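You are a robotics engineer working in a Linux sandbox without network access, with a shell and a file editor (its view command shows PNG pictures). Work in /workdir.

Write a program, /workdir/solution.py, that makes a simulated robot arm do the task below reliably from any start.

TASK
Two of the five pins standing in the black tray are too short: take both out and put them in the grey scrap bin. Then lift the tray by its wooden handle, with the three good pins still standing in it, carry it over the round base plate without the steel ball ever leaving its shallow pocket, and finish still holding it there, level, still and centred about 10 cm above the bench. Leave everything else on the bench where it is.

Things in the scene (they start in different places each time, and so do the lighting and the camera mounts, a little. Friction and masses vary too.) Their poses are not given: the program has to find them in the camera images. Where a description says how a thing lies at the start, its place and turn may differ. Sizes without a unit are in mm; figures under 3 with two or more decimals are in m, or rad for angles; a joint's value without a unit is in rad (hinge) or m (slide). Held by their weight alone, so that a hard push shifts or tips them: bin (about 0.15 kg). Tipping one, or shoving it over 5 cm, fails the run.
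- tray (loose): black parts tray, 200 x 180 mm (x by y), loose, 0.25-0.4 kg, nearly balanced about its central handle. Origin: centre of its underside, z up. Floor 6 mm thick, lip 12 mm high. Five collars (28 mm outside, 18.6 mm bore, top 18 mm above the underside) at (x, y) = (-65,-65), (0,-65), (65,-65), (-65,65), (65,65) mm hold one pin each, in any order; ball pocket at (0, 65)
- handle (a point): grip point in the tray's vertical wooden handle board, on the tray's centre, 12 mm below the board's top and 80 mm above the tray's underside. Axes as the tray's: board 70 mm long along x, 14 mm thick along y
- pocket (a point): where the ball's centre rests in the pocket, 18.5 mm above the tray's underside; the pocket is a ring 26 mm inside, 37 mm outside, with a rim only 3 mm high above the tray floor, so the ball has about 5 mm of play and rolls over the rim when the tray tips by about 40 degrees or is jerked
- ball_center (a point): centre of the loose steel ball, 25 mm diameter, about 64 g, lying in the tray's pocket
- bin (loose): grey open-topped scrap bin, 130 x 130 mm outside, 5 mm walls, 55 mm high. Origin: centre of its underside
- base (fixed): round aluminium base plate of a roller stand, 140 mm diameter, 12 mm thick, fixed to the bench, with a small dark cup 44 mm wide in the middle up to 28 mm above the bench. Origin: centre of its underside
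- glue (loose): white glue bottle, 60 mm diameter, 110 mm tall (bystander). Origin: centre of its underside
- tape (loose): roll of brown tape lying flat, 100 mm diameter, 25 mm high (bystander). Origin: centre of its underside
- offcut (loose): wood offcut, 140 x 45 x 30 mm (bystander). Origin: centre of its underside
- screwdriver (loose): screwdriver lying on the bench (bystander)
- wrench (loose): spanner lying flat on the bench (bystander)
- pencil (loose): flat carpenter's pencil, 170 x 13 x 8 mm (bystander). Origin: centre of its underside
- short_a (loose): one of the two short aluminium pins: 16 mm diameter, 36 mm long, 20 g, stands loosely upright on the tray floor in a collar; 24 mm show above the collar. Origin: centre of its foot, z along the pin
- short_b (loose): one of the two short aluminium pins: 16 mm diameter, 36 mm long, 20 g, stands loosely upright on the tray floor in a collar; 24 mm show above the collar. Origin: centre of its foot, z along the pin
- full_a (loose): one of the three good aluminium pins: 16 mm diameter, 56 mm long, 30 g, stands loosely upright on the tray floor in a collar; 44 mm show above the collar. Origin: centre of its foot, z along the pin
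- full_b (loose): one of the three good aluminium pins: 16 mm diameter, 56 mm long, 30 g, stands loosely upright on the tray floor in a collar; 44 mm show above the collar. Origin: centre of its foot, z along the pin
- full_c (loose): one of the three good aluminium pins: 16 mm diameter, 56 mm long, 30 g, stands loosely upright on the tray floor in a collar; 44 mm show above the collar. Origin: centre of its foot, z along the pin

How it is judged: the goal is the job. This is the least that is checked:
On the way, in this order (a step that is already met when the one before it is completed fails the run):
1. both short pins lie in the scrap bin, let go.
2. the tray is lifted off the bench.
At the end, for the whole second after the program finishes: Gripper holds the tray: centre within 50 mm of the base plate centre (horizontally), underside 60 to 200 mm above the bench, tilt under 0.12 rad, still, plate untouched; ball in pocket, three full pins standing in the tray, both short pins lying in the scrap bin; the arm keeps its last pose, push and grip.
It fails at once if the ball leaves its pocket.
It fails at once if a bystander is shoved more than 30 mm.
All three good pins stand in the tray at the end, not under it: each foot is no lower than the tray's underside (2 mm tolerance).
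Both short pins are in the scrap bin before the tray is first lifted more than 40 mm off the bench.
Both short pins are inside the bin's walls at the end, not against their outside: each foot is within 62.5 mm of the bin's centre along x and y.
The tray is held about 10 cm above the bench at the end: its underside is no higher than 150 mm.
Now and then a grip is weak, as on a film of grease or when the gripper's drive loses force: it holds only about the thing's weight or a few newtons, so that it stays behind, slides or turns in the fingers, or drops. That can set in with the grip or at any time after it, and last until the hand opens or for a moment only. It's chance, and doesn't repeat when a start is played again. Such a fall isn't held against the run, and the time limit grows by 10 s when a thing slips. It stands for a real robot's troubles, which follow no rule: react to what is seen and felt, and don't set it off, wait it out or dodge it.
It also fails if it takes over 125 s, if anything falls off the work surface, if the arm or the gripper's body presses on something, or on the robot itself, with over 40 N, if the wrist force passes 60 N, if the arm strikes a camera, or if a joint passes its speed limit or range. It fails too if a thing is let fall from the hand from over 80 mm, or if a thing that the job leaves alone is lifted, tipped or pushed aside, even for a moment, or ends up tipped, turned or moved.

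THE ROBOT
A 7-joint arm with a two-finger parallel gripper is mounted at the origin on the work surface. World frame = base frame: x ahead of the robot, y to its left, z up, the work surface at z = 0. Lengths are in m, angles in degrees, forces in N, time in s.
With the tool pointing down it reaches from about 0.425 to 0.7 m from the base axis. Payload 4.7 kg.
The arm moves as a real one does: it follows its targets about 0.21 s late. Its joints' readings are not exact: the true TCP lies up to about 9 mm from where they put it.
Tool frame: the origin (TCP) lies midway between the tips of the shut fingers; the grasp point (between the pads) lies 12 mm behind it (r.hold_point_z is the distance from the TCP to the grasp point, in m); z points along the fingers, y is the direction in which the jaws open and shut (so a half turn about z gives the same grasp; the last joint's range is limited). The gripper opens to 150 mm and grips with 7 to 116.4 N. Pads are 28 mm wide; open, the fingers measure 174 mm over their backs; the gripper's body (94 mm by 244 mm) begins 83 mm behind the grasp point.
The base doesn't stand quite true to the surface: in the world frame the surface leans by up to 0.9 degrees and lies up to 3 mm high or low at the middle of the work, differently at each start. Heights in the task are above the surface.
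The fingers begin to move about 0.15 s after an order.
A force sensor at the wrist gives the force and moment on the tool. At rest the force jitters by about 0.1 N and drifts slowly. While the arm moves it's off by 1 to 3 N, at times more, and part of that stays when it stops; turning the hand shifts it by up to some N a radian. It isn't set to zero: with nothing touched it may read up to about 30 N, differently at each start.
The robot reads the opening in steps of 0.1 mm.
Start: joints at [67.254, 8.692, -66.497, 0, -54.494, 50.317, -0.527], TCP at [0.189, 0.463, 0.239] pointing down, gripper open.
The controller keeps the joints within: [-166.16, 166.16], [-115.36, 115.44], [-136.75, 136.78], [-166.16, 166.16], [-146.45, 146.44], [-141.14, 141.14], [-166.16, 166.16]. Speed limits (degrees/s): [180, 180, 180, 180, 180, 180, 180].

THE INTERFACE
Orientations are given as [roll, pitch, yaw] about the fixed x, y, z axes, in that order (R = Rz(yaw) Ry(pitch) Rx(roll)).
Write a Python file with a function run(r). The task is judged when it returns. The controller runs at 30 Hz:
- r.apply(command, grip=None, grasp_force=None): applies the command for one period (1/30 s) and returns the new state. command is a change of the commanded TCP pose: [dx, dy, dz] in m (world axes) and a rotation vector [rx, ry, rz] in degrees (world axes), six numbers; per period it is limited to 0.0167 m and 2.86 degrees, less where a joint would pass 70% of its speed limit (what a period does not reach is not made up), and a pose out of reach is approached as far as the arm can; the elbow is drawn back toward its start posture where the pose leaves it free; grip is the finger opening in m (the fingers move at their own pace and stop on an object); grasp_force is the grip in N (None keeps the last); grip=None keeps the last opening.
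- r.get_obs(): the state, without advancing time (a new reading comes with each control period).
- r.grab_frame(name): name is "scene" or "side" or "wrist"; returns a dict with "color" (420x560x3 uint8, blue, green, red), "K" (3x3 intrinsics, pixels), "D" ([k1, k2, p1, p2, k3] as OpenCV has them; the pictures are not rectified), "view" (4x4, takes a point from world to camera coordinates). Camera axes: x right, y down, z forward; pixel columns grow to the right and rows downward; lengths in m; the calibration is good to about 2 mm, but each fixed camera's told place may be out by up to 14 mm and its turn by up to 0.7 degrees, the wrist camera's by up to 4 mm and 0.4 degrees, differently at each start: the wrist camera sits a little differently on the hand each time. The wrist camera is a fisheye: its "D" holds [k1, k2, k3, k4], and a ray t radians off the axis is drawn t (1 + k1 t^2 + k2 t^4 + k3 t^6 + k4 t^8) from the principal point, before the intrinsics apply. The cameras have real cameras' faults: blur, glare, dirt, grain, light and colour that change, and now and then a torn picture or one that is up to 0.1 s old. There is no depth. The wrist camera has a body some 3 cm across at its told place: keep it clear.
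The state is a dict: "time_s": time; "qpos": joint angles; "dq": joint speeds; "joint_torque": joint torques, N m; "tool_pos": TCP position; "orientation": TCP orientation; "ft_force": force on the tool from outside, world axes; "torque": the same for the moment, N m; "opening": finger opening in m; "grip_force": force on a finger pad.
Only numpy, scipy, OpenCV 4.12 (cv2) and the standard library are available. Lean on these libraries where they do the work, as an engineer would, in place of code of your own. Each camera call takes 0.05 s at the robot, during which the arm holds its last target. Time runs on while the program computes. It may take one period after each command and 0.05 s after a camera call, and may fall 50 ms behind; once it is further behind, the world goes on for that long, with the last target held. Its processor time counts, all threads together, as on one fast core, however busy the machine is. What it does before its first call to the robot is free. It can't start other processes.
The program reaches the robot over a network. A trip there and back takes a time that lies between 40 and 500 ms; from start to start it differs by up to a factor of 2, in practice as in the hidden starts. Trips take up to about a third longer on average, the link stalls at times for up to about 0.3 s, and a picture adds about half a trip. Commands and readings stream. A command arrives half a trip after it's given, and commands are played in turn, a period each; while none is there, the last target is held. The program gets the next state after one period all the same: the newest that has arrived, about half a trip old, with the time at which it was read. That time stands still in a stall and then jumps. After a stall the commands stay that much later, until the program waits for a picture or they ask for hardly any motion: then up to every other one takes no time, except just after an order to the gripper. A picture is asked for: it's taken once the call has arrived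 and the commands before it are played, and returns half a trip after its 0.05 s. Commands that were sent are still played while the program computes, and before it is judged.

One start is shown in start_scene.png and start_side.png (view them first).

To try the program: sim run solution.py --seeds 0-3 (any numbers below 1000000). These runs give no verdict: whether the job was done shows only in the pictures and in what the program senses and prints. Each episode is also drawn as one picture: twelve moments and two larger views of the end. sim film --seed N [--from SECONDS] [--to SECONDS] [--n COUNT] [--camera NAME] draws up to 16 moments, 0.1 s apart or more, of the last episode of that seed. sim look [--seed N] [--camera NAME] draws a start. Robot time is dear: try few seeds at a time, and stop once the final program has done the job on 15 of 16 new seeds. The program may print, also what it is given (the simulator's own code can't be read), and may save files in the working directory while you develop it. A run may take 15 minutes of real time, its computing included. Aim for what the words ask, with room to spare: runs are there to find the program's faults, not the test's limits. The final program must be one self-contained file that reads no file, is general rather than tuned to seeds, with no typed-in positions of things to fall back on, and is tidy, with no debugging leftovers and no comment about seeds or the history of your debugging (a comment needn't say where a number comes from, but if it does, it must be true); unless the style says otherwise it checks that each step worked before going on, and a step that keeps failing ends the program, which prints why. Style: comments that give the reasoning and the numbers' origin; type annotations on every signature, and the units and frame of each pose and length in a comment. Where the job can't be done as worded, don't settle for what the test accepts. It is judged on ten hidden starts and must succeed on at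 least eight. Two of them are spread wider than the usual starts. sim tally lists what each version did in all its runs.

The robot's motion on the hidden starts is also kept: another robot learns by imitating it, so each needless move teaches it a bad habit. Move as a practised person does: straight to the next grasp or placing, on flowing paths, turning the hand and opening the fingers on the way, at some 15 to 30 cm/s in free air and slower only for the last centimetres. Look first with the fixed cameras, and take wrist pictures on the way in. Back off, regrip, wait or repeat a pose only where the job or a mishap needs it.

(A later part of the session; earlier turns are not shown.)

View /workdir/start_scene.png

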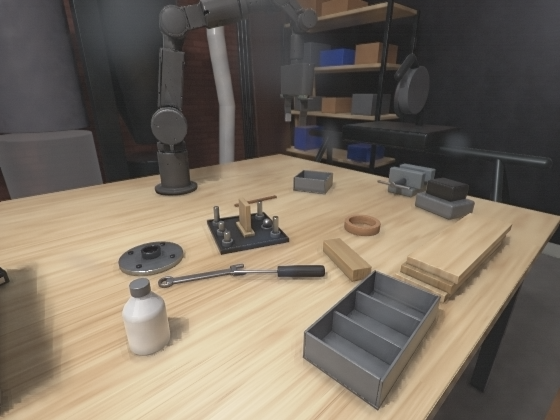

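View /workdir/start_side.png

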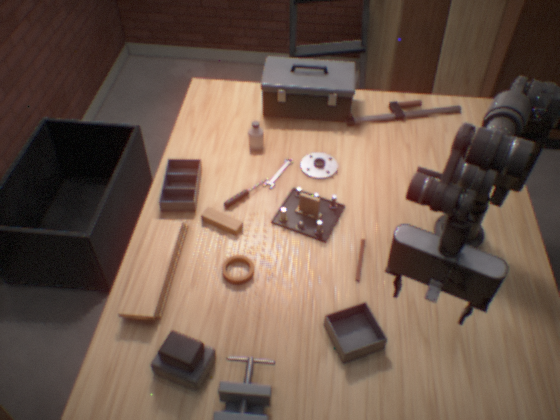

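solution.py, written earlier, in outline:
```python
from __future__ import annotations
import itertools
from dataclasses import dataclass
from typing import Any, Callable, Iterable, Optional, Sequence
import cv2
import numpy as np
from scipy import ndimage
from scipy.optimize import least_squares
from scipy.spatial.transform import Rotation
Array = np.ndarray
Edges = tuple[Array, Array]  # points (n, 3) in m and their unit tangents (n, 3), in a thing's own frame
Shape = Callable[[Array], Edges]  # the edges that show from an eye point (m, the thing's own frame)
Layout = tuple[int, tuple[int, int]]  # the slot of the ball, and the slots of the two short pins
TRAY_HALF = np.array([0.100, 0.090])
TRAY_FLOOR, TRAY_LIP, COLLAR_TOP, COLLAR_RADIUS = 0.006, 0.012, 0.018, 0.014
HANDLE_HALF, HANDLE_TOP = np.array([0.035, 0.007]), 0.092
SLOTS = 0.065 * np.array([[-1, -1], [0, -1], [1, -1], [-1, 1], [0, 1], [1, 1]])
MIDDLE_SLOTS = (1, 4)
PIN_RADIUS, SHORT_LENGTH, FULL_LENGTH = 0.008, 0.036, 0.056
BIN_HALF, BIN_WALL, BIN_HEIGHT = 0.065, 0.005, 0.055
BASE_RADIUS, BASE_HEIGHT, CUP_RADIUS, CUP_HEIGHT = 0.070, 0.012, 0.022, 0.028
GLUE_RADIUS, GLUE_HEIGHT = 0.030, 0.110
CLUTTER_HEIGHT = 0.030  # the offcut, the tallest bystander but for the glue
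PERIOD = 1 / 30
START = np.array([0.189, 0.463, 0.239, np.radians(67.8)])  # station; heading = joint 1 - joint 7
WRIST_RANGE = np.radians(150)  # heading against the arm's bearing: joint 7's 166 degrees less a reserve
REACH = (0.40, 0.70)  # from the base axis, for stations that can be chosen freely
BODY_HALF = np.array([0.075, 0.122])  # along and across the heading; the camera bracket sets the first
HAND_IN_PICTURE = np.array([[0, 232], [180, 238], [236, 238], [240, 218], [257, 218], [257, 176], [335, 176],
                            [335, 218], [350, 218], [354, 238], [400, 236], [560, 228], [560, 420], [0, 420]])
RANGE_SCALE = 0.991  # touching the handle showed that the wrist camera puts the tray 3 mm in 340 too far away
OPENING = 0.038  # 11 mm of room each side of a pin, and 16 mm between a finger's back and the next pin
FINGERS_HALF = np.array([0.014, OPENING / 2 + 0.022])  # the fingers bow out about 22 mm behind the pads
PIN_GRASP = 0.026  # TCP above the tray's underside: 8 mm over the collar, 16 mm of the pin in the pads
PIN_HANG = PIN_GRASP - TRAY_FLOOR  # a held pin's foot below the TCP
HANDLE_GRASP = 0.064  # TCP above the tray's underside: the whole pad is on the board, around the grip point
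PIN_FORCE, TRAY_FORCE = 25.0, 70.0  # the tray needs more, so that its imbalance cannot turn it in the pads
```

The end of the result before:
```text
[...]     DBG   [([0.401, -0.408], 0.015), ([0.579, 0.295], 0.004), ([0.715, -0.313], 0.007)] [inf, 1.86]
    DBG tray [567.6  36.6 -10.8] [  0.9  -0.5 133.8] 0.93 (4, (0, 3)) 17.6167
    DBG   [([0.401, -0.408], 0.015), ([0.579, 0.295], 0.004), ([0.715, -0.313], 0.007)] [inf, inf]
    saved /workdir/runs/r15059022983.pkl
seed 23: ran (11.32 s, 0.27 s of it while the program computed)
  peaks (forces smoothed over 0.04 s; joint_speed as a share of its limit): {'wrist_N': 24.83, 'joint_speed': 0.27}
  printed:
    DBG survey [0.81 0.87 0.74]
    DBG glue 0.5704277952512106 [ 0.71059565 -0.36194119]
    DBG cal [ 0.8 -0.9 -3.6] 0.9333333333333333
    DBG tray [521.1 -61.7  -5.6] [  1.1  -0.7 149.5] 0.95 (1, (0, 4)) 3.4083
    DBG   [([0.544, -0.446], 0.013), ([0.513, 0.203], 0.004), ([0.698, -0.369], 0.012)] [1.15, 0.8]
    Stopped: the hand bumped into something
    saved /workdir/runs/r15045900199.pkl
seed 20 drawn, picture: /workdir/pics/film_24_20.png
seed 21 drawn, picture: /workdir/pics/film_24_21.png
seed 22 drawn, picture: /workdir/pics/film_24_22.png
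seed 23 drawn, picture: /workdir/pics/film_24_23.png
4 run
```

```bash
cd /workdir; cat > lg.py <<'E'
import pickle,sys,numpy as np
np.set_printoptions(precision=4,suppress=True,linewidth=200)
fr,log=pickle.load(open(sys.argv[1],'rb'));a,b,st=float(sys.argv[2]),float(sys.argv[3]),int(sys.argv[4])
p=np.array([.189,.463,.239]);f0=log[0][3]['ft_force']
for i,(c,g,gf,o) in enumerate(log):
    p=p+c[:3]
    if a<=o['time_s']<=b and i%st==0: print('%.2f'%o['time_s'],p,g,'|',o['tool_pos'],np.round(o['orientation'],1),np.round(o['ft_force']-f0,1),np.round(o['torque']-log[0][3]['torque'],2),'%.1f %.1f'%(o['opening']*1000,o['grip_force']))
E
python lg.py runs/r15043787859.pkl 4 12 3; python lg.py runs/r15058109018.pkl 18 26 3
```

View /workdir/pics/film_24_21.png

View /workdir/pics/film_24_20.png

```text
4.06 [0.3762 0.2052 0.135 ] 0.038 | [0.3711 0.2196 0.1347] [179.9  -0.1 167.6] [ 0.  -0.   0.2] [ 0.03  0.04 -0.17] 38.0 0.0
4.16 [0.3832 0.185  0.135 ] 0.038 | [0.3711 0.2196 0.1346] [179.9  -0.1 167.6] [ 0.1 -0.1  0.1] [ 0.03  0.03 -0.17] 38.0 0.0
4.24 [0.3918 0.1596 0.135 ] 0.038 | [0.3711 0.2196 0.1346] [179.9  -0.1 167.6] [0.1 0.2 0.1] [ 0.04  0.05 -0.19] 38.0 0.0
4.33 [0.4007 0.1337 0.135 ] 0.038 | [0.3713 0.2191 0.1343] [180.   -0.1 167.6] [0.3 0.3 0.5] [ 0.03  0.02 -0.19] 38.0 0.0
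4.42 [0.4096 0.1078 0.135 ] 0.038 | [0.3712 0.2176 0.1335] [-180.    -0.1  168. ] [0.4 0.3 0.5] [ 0.04  0.03 -0.19] 38.0 0.0
4.56 [0.4185 0.0818 0.135 ] 0.038 | [0.377  0.2033 0.1325] [-179.9   -0.2  168.1] [-1.   1.1  0.1] [ 0.16  0.11 -0.18] 38.0 0.0
4.65 [0.4273 0.0559 0.1342] 0.038 | [0.3844 0.1865 0.1328] [180.  -0. 168.] [-1.   1.9 -0.5] [ 0.08  0.04 -0.17] 38.0 0.0
4.73 [0.4362 0.03   0.129 ] 0.038 | [0.3916 0.1681 0.1329] [180.   0. 168.] [ 0.9  0.7 -0.5] [ 0.07  0.02 -0.18] 38.0 0.0
4.86 [0.4445 0.0056 0.1175] 0.038 | [0.4019 0.1383 0.1329] [180.  -0. 168.] [0.7 0.3 0.2] [ 0.06  0.05 -0.17] 38.0 0.0
4.96 [ 0.4505 -0.0117  0.1011] 0.038 | [0.4098 0.113  0.1329] [180.  -0. 168.] [ 0.3  0.8 -0.1] [ 0.04  0.02 -0.16] 38.0 0.0
5.02 [ 0.4531 -0.0195  0.0837] 0.038 | [0.4137 0.0978 0.1326] [180.  -0. 168.] [-0.3  0.6  1.9] [ 0.02  0.02 -0.18] 38.0 0.0
5.15 [ 0.4535 -0.0207  0.0662] 0.038 | [0.4223 0.0632 0.1284] [-179.9   -0.4  168. ] [0.7 1.2 0.6] [ 0.03  0.02 -0.18] 38.0 0.0
5.25 [ 0.4535 -0.0207  0.0491] 0.038 | [0.4306 0.0379 0.1233] [-179.9   -0.5  168. ] [-0.7  0.5 -0.2] [ 0.01  0.04 -0.17] 38.0 0.0
5.31 [ 0.4535 -0.0207  0.0356] 0.038 | [0.4354 0.0236 0.118 ] [-179.9   -0.5  167.9] [ 0.3 -0.6 -1.3] [ 0.02  0.05 -0.18] 38.0 0.0
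5.43 [ 0.4535 -0.0207  0.0284] 0.038 | [ 0.4486 -0.0066  0.1055] [-179.9    0.2  167.2] [ 1.1 -0.2  4. ] [-0.06 -0.05 -0.21] 38.0 0.0
5.54 [ 0.4535 -0.0207  0.0265] 0.038 | [ 0.455  -0.0196  0.0885] [-179.7    0.7  167.1] [ 0.6 -0.7  0.5] [-0.11 -0.04 -0.2 ] 38.0 0.0
5.65 [ 0.4535 -0.0207  0.0265] 0.038 | [ 0.4535 -0.0199  0.0694] [-180.     0.1  167.3] [0.7 3.1 0.2] [ 0.29 -0.   -0.2 ] 38.0 0.0
5.73 [ 0.4535 -0.0207  0.0265] 0.0 | [ 0.451  -0.0212  0.0555] [-179.9   -0.3  167.4] [-0.4 -0.7 -0.3] [-0.04  0.15 -0.19] 38.0 0.0
5.83 [ 0.4535 -0.0207  0.0265] 0.0 | [ 0.4522 -0.0212  0.0418] [-179.9   -0.2  167.5] [ 1.2 -1.1 -0.7] [ 0.04  0.03 -0.19] 38.0 0.0
5.93 [ 0.4535 -0.0207  0.0265] 0.0 | [ 0.4525 -0.0212  0.0331] [-179.9   -0.2  167.6] [-0.4 -0.5 -1.1] [ 0.04  0.05 -0.18] 38.0 0.0
6.03 [ 0.4535 -0.0207  0.0265] 0.0 | [ 0.4531 -0.0207  0.0289] [-180.    -0.1  167.6] [ 0.1  0.2 -0.2] [ 0.08  0.02 -0.18] 38.0 0.0
6.12 [ 0.4535 -0.0207  0.0265] 0.0 | [ 0.4536 -0.0208  0.0275] [180.   -0.  167.6] [ 0.  -0.1 -0. ] [ 0.04  0.01 -0.2 ] 38.0 0.0
6.25 [ 0.4535 -0.0207  0.0273] 0.0 | [ 0.4538 -0.0207  0.0266] [180.    0.  167.6] [-0.3  0.   0.1] [ 0.12  0.01 -0.2 ] 19.4 0.1
6.32 [ 0.4535 -0.0207  0.0329] 0.0 | [ 0.4541 -0.0203  0.0267] [180.    0.1 167.6] [0.  1.  1.2] [ 0.24 -0.01 -0.19] 15.2 25.0
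6.46 [ 0.4535 -0.0207  0.0451] 0.0 | [ 0.4542 -0.0203  0.0267] [180.    0.1 167.6] [-0.1 -0.   2.8] [ 0.11  0.04 -0.2 ] 15.2 25.0
6.53 [ 0.4539 -0.022   0.062 ] 0.0 | [ 0.4542 -0.0203  0.0266] [180.    0.1 167.6] [-0.2 -0.2  3.4] [ 0.13  0.05 -0.2 ] 15.2 25.0
6.64 [ 0.4561 -0.0305  0.0789] 0.0 | [ 0.4542 -0.0203  0.0266] [180.    0.1 167.6] [-0.4 -0.2  4. ] [ 0.11  0.08 -0.21] 15.2 25.0
6.73 [ 0.4609 -0.0491  0.0912] 0.0 | [ 0.4542 -0.0203  0.0266] [180.    0.1 167.6] [-0.5  0.2  3.9] [ 0.19  0.05 -0.21] 15.2 25.0
6.86 [ 0.4675 -0.0748  0.0967] 0.0 | [ 0.4538 -0.0205  0.0269] [180.    0.1 167.6] [ 0.6  0.3 -2.4] [ 0.21 -0.11 -0.18] 15.2 25.0
6.94 [ 0.4745 -0.1019  0.0976] 0.0 | [ 0.4515 -0.0205  0.0339] [-180.    -0.3  167.6] [-0.2  0.5 -2.5] [ 0.11 -0.07 -0.19] 15.2 25.0
7.05 [ 0.4815 -0.129   0.0976] 0.0 | [ 0.4513 -0.0218  0.0517] [-180.    -0.5  167.7] [ 1.2  0.2 -1.4] [ 0.1   0.03 -0.18] 15.2 25.0
7.16 [ 0.4884 -0.1561  0.0976] 0.0 | [ 0.4546 -0.0252  0.0701] [180.   -0.4 168.3] [1.5 6.5 0.2] [ 0.61 -0.03 -0.14] 15.2 25.0
7.25 [ 0.4954 -0.1832  0.0976] 0.0 | [ 0.4593 -0.0401  0.0832] [180.   -0.1 168.3] [-0.3  0.8 -0.4] [ 0.1   0.13 -0.18] 15.2 25.0
7.34 [ 0.5024 -0.2103  0.0976] 0.0 | [ 0.4659 -0.0589  0.0927] [179.9   0.1 168.4] [ 1.8 -0.1  1.3] [ 0.11 -0.06 -0.17] 15.2 25.0
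7.39 [ 0.5094 -0.2374  0.0976] 0.0 | [ 0.4678 -0.0708  0.0951] [180.   -0.  168.3] [ 1.3 -0.7  0.8] [ 0.07  0.07 -0.17] 15.2 25.0
7.56 [ 0.5164 -0.2644  0.0976] 0.0 | [ 0.4779 -0.1132  0.0982] [180.   -0.2 168.3] [1.3 0.8 0.9] [ 0.04  0.04 -0.17] 15.2 25.0
7.66 [ 0.5233 -0.2915  0.0976] 0.0 | [ 0.485  -0.1397  0.0987] [179.9  -0.2 168.3] [1.4 0.7 0.7] [ 0.04  0.03 -0.18] 15.2 25.0
7.75 [ 0.5303 -0.3186  0.0976] 0.0 | [ 0.4912 -0.1642  0.0989] [179.9  -0.2 168.2] [ 0.6 -0.1  0.7] [ 0.03  0.03 -0.16] 15.2 25.0
7.83 [ 0.5373 -0.3457  0.0976] 0.0 | [ 0.496  -0.1861  0.099 ] [179.9  -0.3 168. ] [0.8 0.3 0.4] [ 0.04  0.06 -0.18] 15.2 25.0
7.96 [ 0.5443 -0.3728  0.0976] 0.0 | [ 0.5042 -0.2196  0.0991] [179.9  -0.3 167.9] [ 0.2  0.8 -0.4] [ 0.07  0.05 -0.18] 15.2 25.0
8.06 [ 0.5509 -0.3985  0.0976] 0.0 | [ 0.5109 -0.2467  0.0991] [179.9  -0.3 167.9] [ 0.5 -0.8 -0.8] [ 0.05  0.04 -0.17] 15.2 25.0
8.16 [ 0.5557 -0.4171  0.0954] 0.0 | [ 0.5177 -0.2742  0.0991] [179.9  -0.3 167.8] [ 1.3  1.4 -0.1] [ 0.04  0.03 -0.17] 15.2 25.0
8.26 [ 0.5579 -0.4256  0.0872] 0.0 | [ 0.5242 -0.3021  0.0991] [179.9  -0.3 167.7] [ 0.6  0.1 -0.2] [ 0.05  0.03 -0.18] 15.2 25.0
8.32 [ 0.5582 -0.4269  0.0736] 0.0 | [ 0.528  -0.3185  0.0992] [179.9  -0.3 167.6] [ 0.9 -1.  -0.4] [-0.05  0.08 -0.19] 15.2 25.0
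8.43 [ 0.5582 -0.4269  0.059 ] 0.0 | [ 0.5364 -0.3498  0.0991] [179.8  -0.3 167.7] [ 0.7 -1.  -0.7] [ 0.05  0.04 -0.17] 15.2 25.0
8.56 [ 0.5582 -0.4269  0.0488] 0.0 | [ 0.5447 -0.3825  0.0988] [179.9  -0.3 167.6] [ 1.6 -0.5  0.4] [-0.02  0.02 -0.16] 15.2 25.0
8.62 [ 0.5582 -0.4269  0.0449] 0.0 | [ 0.5487 -0.3976  0.0977] [179.9  -0.2 167.6] [ 0.7 -1.3  0.3] [-0.05  0.01 -0.19] 15.2 25.0
8.74 [ 0.5582 -0.4269  0.0446] 0.0 | [ 0.5554 -0.4175  0.0919] [-179.9    0.4  167.6] [ 1.3 -2.6  0.1] [-0.18 -0.1  -0.17] 15.2 25.0
8.86 [ 0.5582 -0.4269  0.0446] 0.038 | [ 0.5558 -0.4236  0.0797] [180.    0.  167.5] [ 0.1 -0.4 -0.5] [-0.01  0.05 -0.16] 15.2 25.0
8.95 [ 0.5582 -0.4269  0.0446] 0.038 | [ 0.5555 -0.4242  0.0708] [179.8  -0.3 167.6] [-1.6  1.   0.1] [ 0.15  0.19 -0.18] 15.2 25.0
9.05 [ 0.5582 -0.4269  0.0446] 0.038 | [ 0.5603 -0.4279  0.0602] [-179.9    0.4  167.6] [ 0.8 -1.  -0.6] [ 0.01 -0.04 -0.18] 15.2 25.0
18.05 [ 0.5191 -0.0212  0.1149] 0.038 | [0.5005 0.109  0.1291] [180.   -0.   97.6] [ 0.6 -1.9  0.8] [ 0.01 -0.04 -0.  ] 38.0 0.0
18.14 [ 0.5205 -0.0293  0.0998] 0.038 | [0.5044 0.0861 0.129 ] [180.   -0.   97.4] [ 0.8 -0.9  0.5] [ 0.02 -0.03  0.03] 38.0 0.0
18.23 [ 0.5207 -0.0305  0.0832] 0.038 | [0.508  0.0618 0.1291] [180.   -0.   97.2] [ 1.2 -0.5  1.1] [-0.01 -0.04  0.01] 38.0 0.0
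18.32 [ 0.5207 -0.0305  0.0697] 0.038 | [0.5104 0.0371 0.129 ] [180.   -0.   96.7] [ 0.8 -1.9  0.7] [-0.01 -0.01  0.04] 38.0 0.0
18.45 [ 0.5207 -0.0305  0.0623] 0.038 | [0.5113 0.008  0.1247] [-179.6   -0.    96.5] [ 0.4 -4.3  0. ] [-0.31 -0.    0.04] 38.0 0.0
18.52 [ 0.5207 -0.0305  0.0604] 0.038 | [ 0.5134 -0.0056  0.1213] [-179.6   -0.1   96.4] [-0.3 -2.6  1.2] [-0.11  0.05  0.02] 38.0 0.0
18.65 [ 0.5207 -0.0305  0.0603] 0.038 | [ 0.5229 -0.0234  0.1099] [179.5   0.1  96.3] [ 1.  -2.5  1.7] [-0.14 -0.07  0.01] 38.0 0.0
18.72 [ 0.5207 -0.0305  0.0603] 0.0 | [ 0.5248 -0.0273  0.099 ] [179.3   0.1  96.3] [ 2.  -2.4  0.5] [-0.08 -0.14  0.02] 38.0 0.0
18.82 [ 0.5207 -0.0305  0.0603] 0.0 | [ 0.5212 -0.0294  0.0818] [179.9  -0.   96.4] [ 1.2 -1.9 -1.1] [-0.05 -0.01  0.02] 38.0 0.0
18.93 [ 0.5207 -0.0305  0.0603] 0.0 | [ 0.5195 -0.0299  0.0704] [-179.8   -0.1   96.5] [ 1.  -1.5 -1.3] [-0.02 -0.01  0.01] 38.0 0.0
19.02 [ 0.5207 -0.0305  0.0603] 0.0 | [ 0.5198 -0.03    0.0643] [-179.8   -0.1   96.5] [ 1.3 -1.6 -1. ] [-0.01 -0.02  0.01] 38.0 0.0
19.14 [ 0.5207 -0.0305  0.0603] 0.0 | [ 0.5205 -0.0301  0.0617] [-180.    -0.    96.6] [ 1.4 -1.3  0.1] [-0.01 -0.04  0.03] 37.7 0.0
19.23 [ 0.5207 -0.0305  0.0606] 0.0 | [ 0.5207 -0.0302  0.0608] [-180.    -0.    96.6] [ 1.3 -1.3 -0.3] [-0.02 -0.02  0.03] 24.4 0.0
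19.35 [ 0.5207 -0.0305  0.0624] 0.0 | [ 0.5212 -0.0302  0.0607] [179.9  -0.   96.5] [ 2.1 -0.5  1.2] [0.07 0.14 0.03] 13.8 70.0
19.43 [ 0.5207 -0.0305  0.067 ] 0.0 | [ 0.5211 -0.0302  0.0607] [179.9  -0.   96.5] [ 2.4 -0.4  0.6] [0.12 0.11 0.02] 13.8 70.0
19.53 [ 0.5207 -0.0305  0.0747] 0.0 | [ 0.5212 -0.0302  0.0606] [179.9  -0.   96.5] [2.3 0.2 3.2] [0.18 0.16 0.01] 13.8 70.0
19.65 [ 0.5207 -0.0305  0.0853] 0.0 | [ 0.5212 -0.0302  0.0606] [179.9  -0.   96.5] [2.2 0.1 3.9] [0.18 0.15 0.  ] 13.8 70.0
19.75 [ 0.5206 -0.0315  0.0976] 0.0 | [ 0.5212 -0.0302  0.0606] [179.9  -0.   96.5] [2.3 0.1 4. ] [ 0.2   0.15 -0.01] 13.8 70.0
19.84 [ 0.5203 -0.0355  0.1103] 0.0 | [ 0.5212 -0.0302  0.0606] [179.9  -0.   96.5] [2.4 0.3 3.9] [ 0.2   0.11 -0.03] 13.8 70.0
19.94 [ 0.5196 -0.044   0.1231] 0.0 | [ 0.5211 -0.0302  0.0608] [180.   -0.   96.5] [ 4.  -0.  -2.4] [ 0.1  -0.24 -0.04] 13.8 69.9
20.04 [ 0.5186 -0.0572  0.1354] 0.0 | [ 0.5154 -0.0305  0.0657] [-179.2   -0.2   96.6] [ 1.  -1.4 -7.5] [-0.03 -0.04  0.01] 13.8 69.9
20.13 [ 0.5173 -0.0741  0.146 ] 0.0 | [ 0.5142 -0.0304  0.077 ] [-179.    -0.2   96.6] [-0.6 -0.8 -6.6] [0.09 0.22 0.02] 13.8 69.9
20.25 [ 0.5159 -0.0927  0.1537] 0.0 | [ 0.5213 -0.0325  0.094 ] [180.   -0.   96.6] [ 1.7 -0.1 -5. ] [ 0.07 -0.08  0.02] 13.8 69.9
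20.33 [ 0.5144 -0.1115  0.1583] 0.0 | [ 0.523  -0.0354  0.1055] [179.7   0.   96.6] [ 2.1 -0.7 -4.2] [ 0.04 -0.21  0.02] 13.8 69.9
20.44 [ 0.513  -0.1303  0.1601] 0.0 | [ 0.5204 -0.0406  0.1188] [180.   -0.   96.9] [ 0.2 -1.1 -5.3] [ 0.03 -0.02  0.01] 13.8 69.9
20.48 [ 0.5115 -0.1491  0.1603] 0.0 | [ 0.5195 -0.0432  0.1236] [-179.9   -0.    97. ] [ 1.  -0.5 -5.4] [ 0.02 -0.    0.02] 13.8 69.9
20.64 [ 0.5101 -0.1679  0.1603] 0.0 | [ 0.5171 -0.0647  0.1397] [-179.8   -0.    96.9] [ 1.2 -1.8 -6.4] [0.01 0.01 0.03] 13.8 69.9
20.72 [ 0.5086 -0.1867  0.1603] 0.0 | [ 0.5167 -0.0781  0.1463] [-179.9   -0.    96.8] [ 1.4 -1.8 -6. ] [ 0.01 -0.08  0.02] 13.8 69.9
20.81 [ 0.5071 -0.2055  0.1603] 0.0 | [ 0.5156 -0.0949  0.1536] [-180.     0.    96.7] [ 0.7 -0.7 -6. ] [ 0.02 -0.02  0.03] 13.8 69.9
20.95 [ 0.5057 -0.2243  0.1603] 0.0 | [ 0.5139 -0.1213  0.1618] [179.8   0.1  96.6] [ 1.1 -2.2 -4. ] [-0.   -0.09  0.03] 13.8 69.9
21.03 [ 0.5042 -0.2431  0.1603] 0.0 | [ 0.5118 -0.1367  0.1629] [179.9   0.1  96.6] [ 0.7 -1.8 -5.4] [ 0.01 -0.02  0.02] 13.8 69.9
21.15 [ 0.5028 -0.2619  0.1603] 0.0 | [ 0.5085 -0.158   0.1633] [-179.9   -0.    96.6] [ 0.8 -1.3 -4.8] [ 0.02 -0.    0.02] 13.8 69.9
21.24 [ 0.5013 -0.2807  0.1603] 0.0 | [ 0.5064 -0.1749  0.1634] [-179.8   -0.1   96.6] [ 0.3 -0.8 -6.2] [0.03 0.01 0.03] 13.8 69.9
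21.34 [ 0.4999 -0.2994  0.1603] 0.0 | [ 0.5052 -0.1936  0.1636] [-179.8   -0.1   96.6] [ 0.2 -0.9 -4.6] [ 0.   -0.05  0.01] 13.8 69.9
21.43 [ 0.4985 -0.3178  0.1603] 0.0 | [ 0.504  -0.2092  0.1636] [-179.8   -0.1   96.6] [ 0.8 -1.4 -5.6] [ 0.02 -0.05  0.03] 13.8 69.9
21.55 [ 0.4972 -0.3336  0.1603] 0.0 | [ 0.5022 -0.2325  0.1636] [-179.8   -0.1   96.6] [ 1.1 -0.8 -6. ] [ 0.01 -0.05  0.03] 13.8 69.9
21.65 [ 0.4963 -0.3453  0.1603] 0.0 | [ 0.5008 -0.2512  0.1637] [-179.8   -0.1   96.6] [ 0.4 -1.  -6.6] [ 0.02 -0.03  0.02] 13.8 69.9
21.75 [ 0.4958 -0.3522  0.1603] 0.0 | [ 0.4994 -0.2699  0.1637] [-179.8   -0.1   96.6] [ 0.9 -1.6 -6. ] [ 0.   -0.04  0.03] 13.8 69.9
21.83 [ 0.4956 -0.355   0.1603] 0.0 | [ 0.4987 -0.2857  0.1635] [-179.9   -0.1   96.6] [ 1.4 -1.1 -4.9] [0.04 0.01 0.03] 13.8 69.9
21.88 [ 0.4956 -0.3554  0.1603] 0.0 | [ 0.4988 -0.2939  0.1631] [-179.9   -0.    96.6] [ 1.1 -1.4 -4.8] [-0.02 -0.08  0.02] 13.8 69.9
22.04 [ 0.4956 -0.3554  0.1603] 0.0 | [ 0.4972 -0.3252  0.161 ] [180.    0.1  96.4] [ 1.3 -1.1 -5.3] [-0.01 -0.08  0.03] 13.8 69.9
22.14 [ 0.4956 -0.3554  0.1603] 0.0 | [ 0.4946 -0.3427  0.1603] [179.9   0.2  95.9] [ 1.  -1.6 -5.2] [ 0.   -0.09  0.02] 13.8 69.9
```

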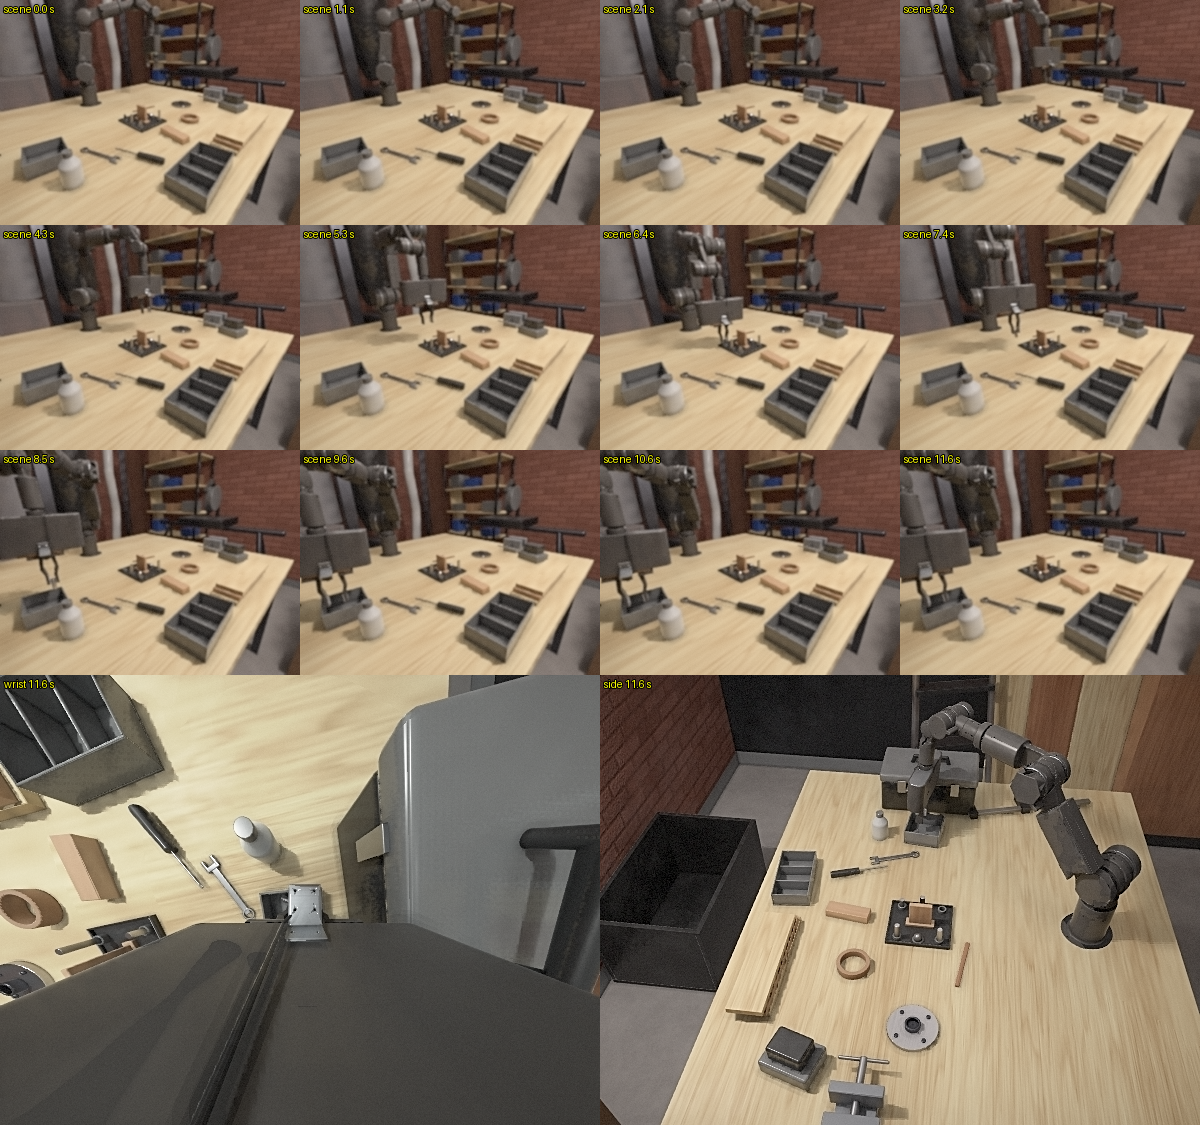

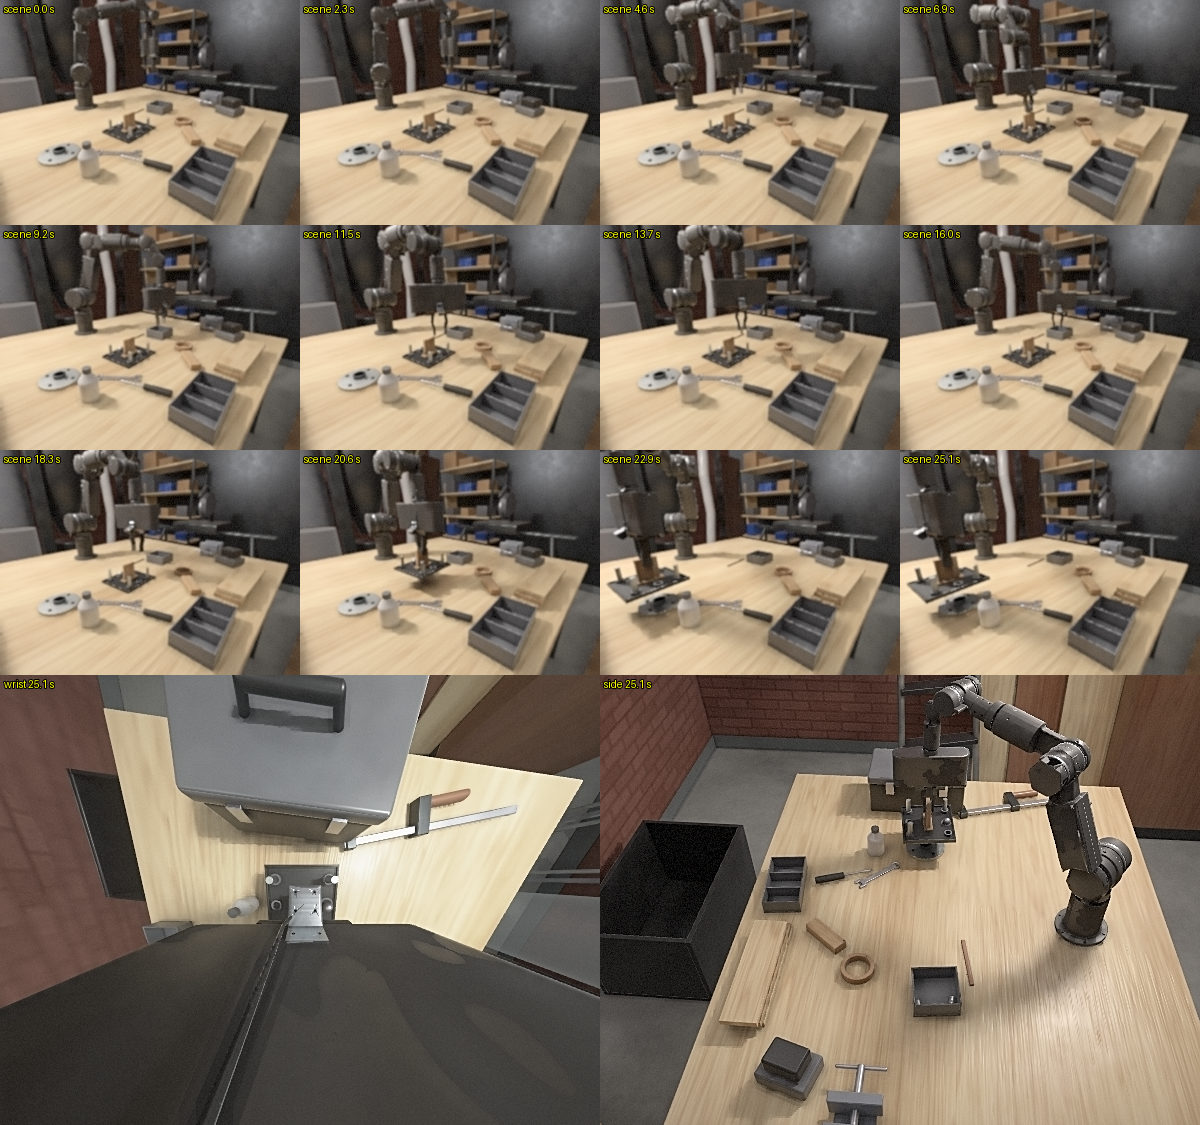

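```bash
cd /workdir; python lg.py runs/r15043787859.pkl 9 12 2|head -12;  python lg.py runs/r15045900199.pkl 8.2 12 2|tail -9; cat > t4.py <<'E'
import pickle,glob,cv2,numpy as np
import solution as S
out=[]
for p in sorted(glob.glob('runs/*'))[:4]+sorted(glob.glob('data/p*')):
    fr,log=pickle.load(open(p,'rb'));f=fr[0]
    v=S.View(f,f['view'],False,False);px=v.project(S.PLAN)
    plan=S.sample(v.not_wood(),px);im=S.sample(f['color'],px)
    out.append(cv2.resize(np.hstack([im,cv2.cvtColor((plan*255).astype('uint8'),8)]),None,fx=2,fy=2))
cv2.imwrite('m.png',np.vstack([np.hstack(out[i:i+5]) for i in (0,5,10)]))
E
python t4.py
```

View /workdir/m.png

```text
9.02 [ 0.5582 -0.4269  0.0446] 0.038 | [ 0.5592 -0.4271  0.0641] [-179.9    0.2  167.6] [ 0.9 -0.7  0.1] [-0.01 -0.02 -0.2 ] 15.2 25.0
9.08 [ 0.5582 -0.4269  0.0448] 0.038 | [ 0.5607 -0.4285  0.0567] [-179.8    0.4  167.6] [ 4.4 27.1 61. ] [-5.9   2.45 -0.34] 15.2 25.0
8.47 [ 0.5573 -0.4434  0.0444] 0.0 | [ 0.5532 -0.4344  0.091 ] [-179.7   -0.1 -172.2] [-1.2 -3.   1.1] [-0.18  0.13 -0.27] 15.2 25.0
8.53 [ 0.5573 -0.4434  0.0444] 0.038 | [ 0.5546 -0.438   0.0868] [-179.8    0.  -172.2] [ 0.2 -2.6  0.9] [-0.1   0.04 -0.27] 15.2 25.0
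8.61 [ 0.5573 -0.4434  0.0444] 0.038 | [ 0.5561 -0.4383  0.0774] [ 179.8   -0.  -172.2] [ 1.2  0.6 -1. ] [ 0.22 -0.09 -0.27] 15.2 25.0
8.68 [ 0.5573 -0.4434  0.0444] 0.038 | [ 0.5558 -0.4389  0.0715] [ 179.6   -0.2 -172.2] [-1.9 -0.6  0.1] [ 0.01  0.25 -0.26] 15.2 25.0
8.73 [ 0.5573 -0.4434  0.0444] 0.038 | [ 0.5581 -0.4414  0.0663] [ 179.9    0.1 -172.2] [ 0.9 -1.1  1. ] [ 0.06 -0.04 -0.27] 15.2 25.0
8.80 [ 0.5573 -0.4434  0.0453] 0.038 | [ 0.5604 -0.4441  0.0586] [-179.8    0.4 -172.3] [-0.4 -2.5 -1. ] [-0.03  0.04 -0.28] 15.2 25.0
8.87 [ 0.5573 -0.4434  0.0482] 0.038 | [ 0.563  -0.4453  0.0569] [-179.5    0.7 -172.8] [-1.3  1.4 10.7] [-0.5   0.15 -0.57] 15.2 25.0
8.93 [ 0.5572 -0.4433  0.054 ] 0.038 | [ 0.5629 -0.4464  0.0561] [-179.1    0.5 -172.6] [-2.7  3.8 18.3] [-1.18  0.35 -0.51] 15.2 25.0
8.99 [ 0.5572 -0.4421  0.0627] 0.038 | [ 0.5637 -0.4467  0.0559] [-178.9    0.5 -172.5] [-2.9  4.1 21.5] [-1.47  0.42 -0.63] 15.2 25.0
```

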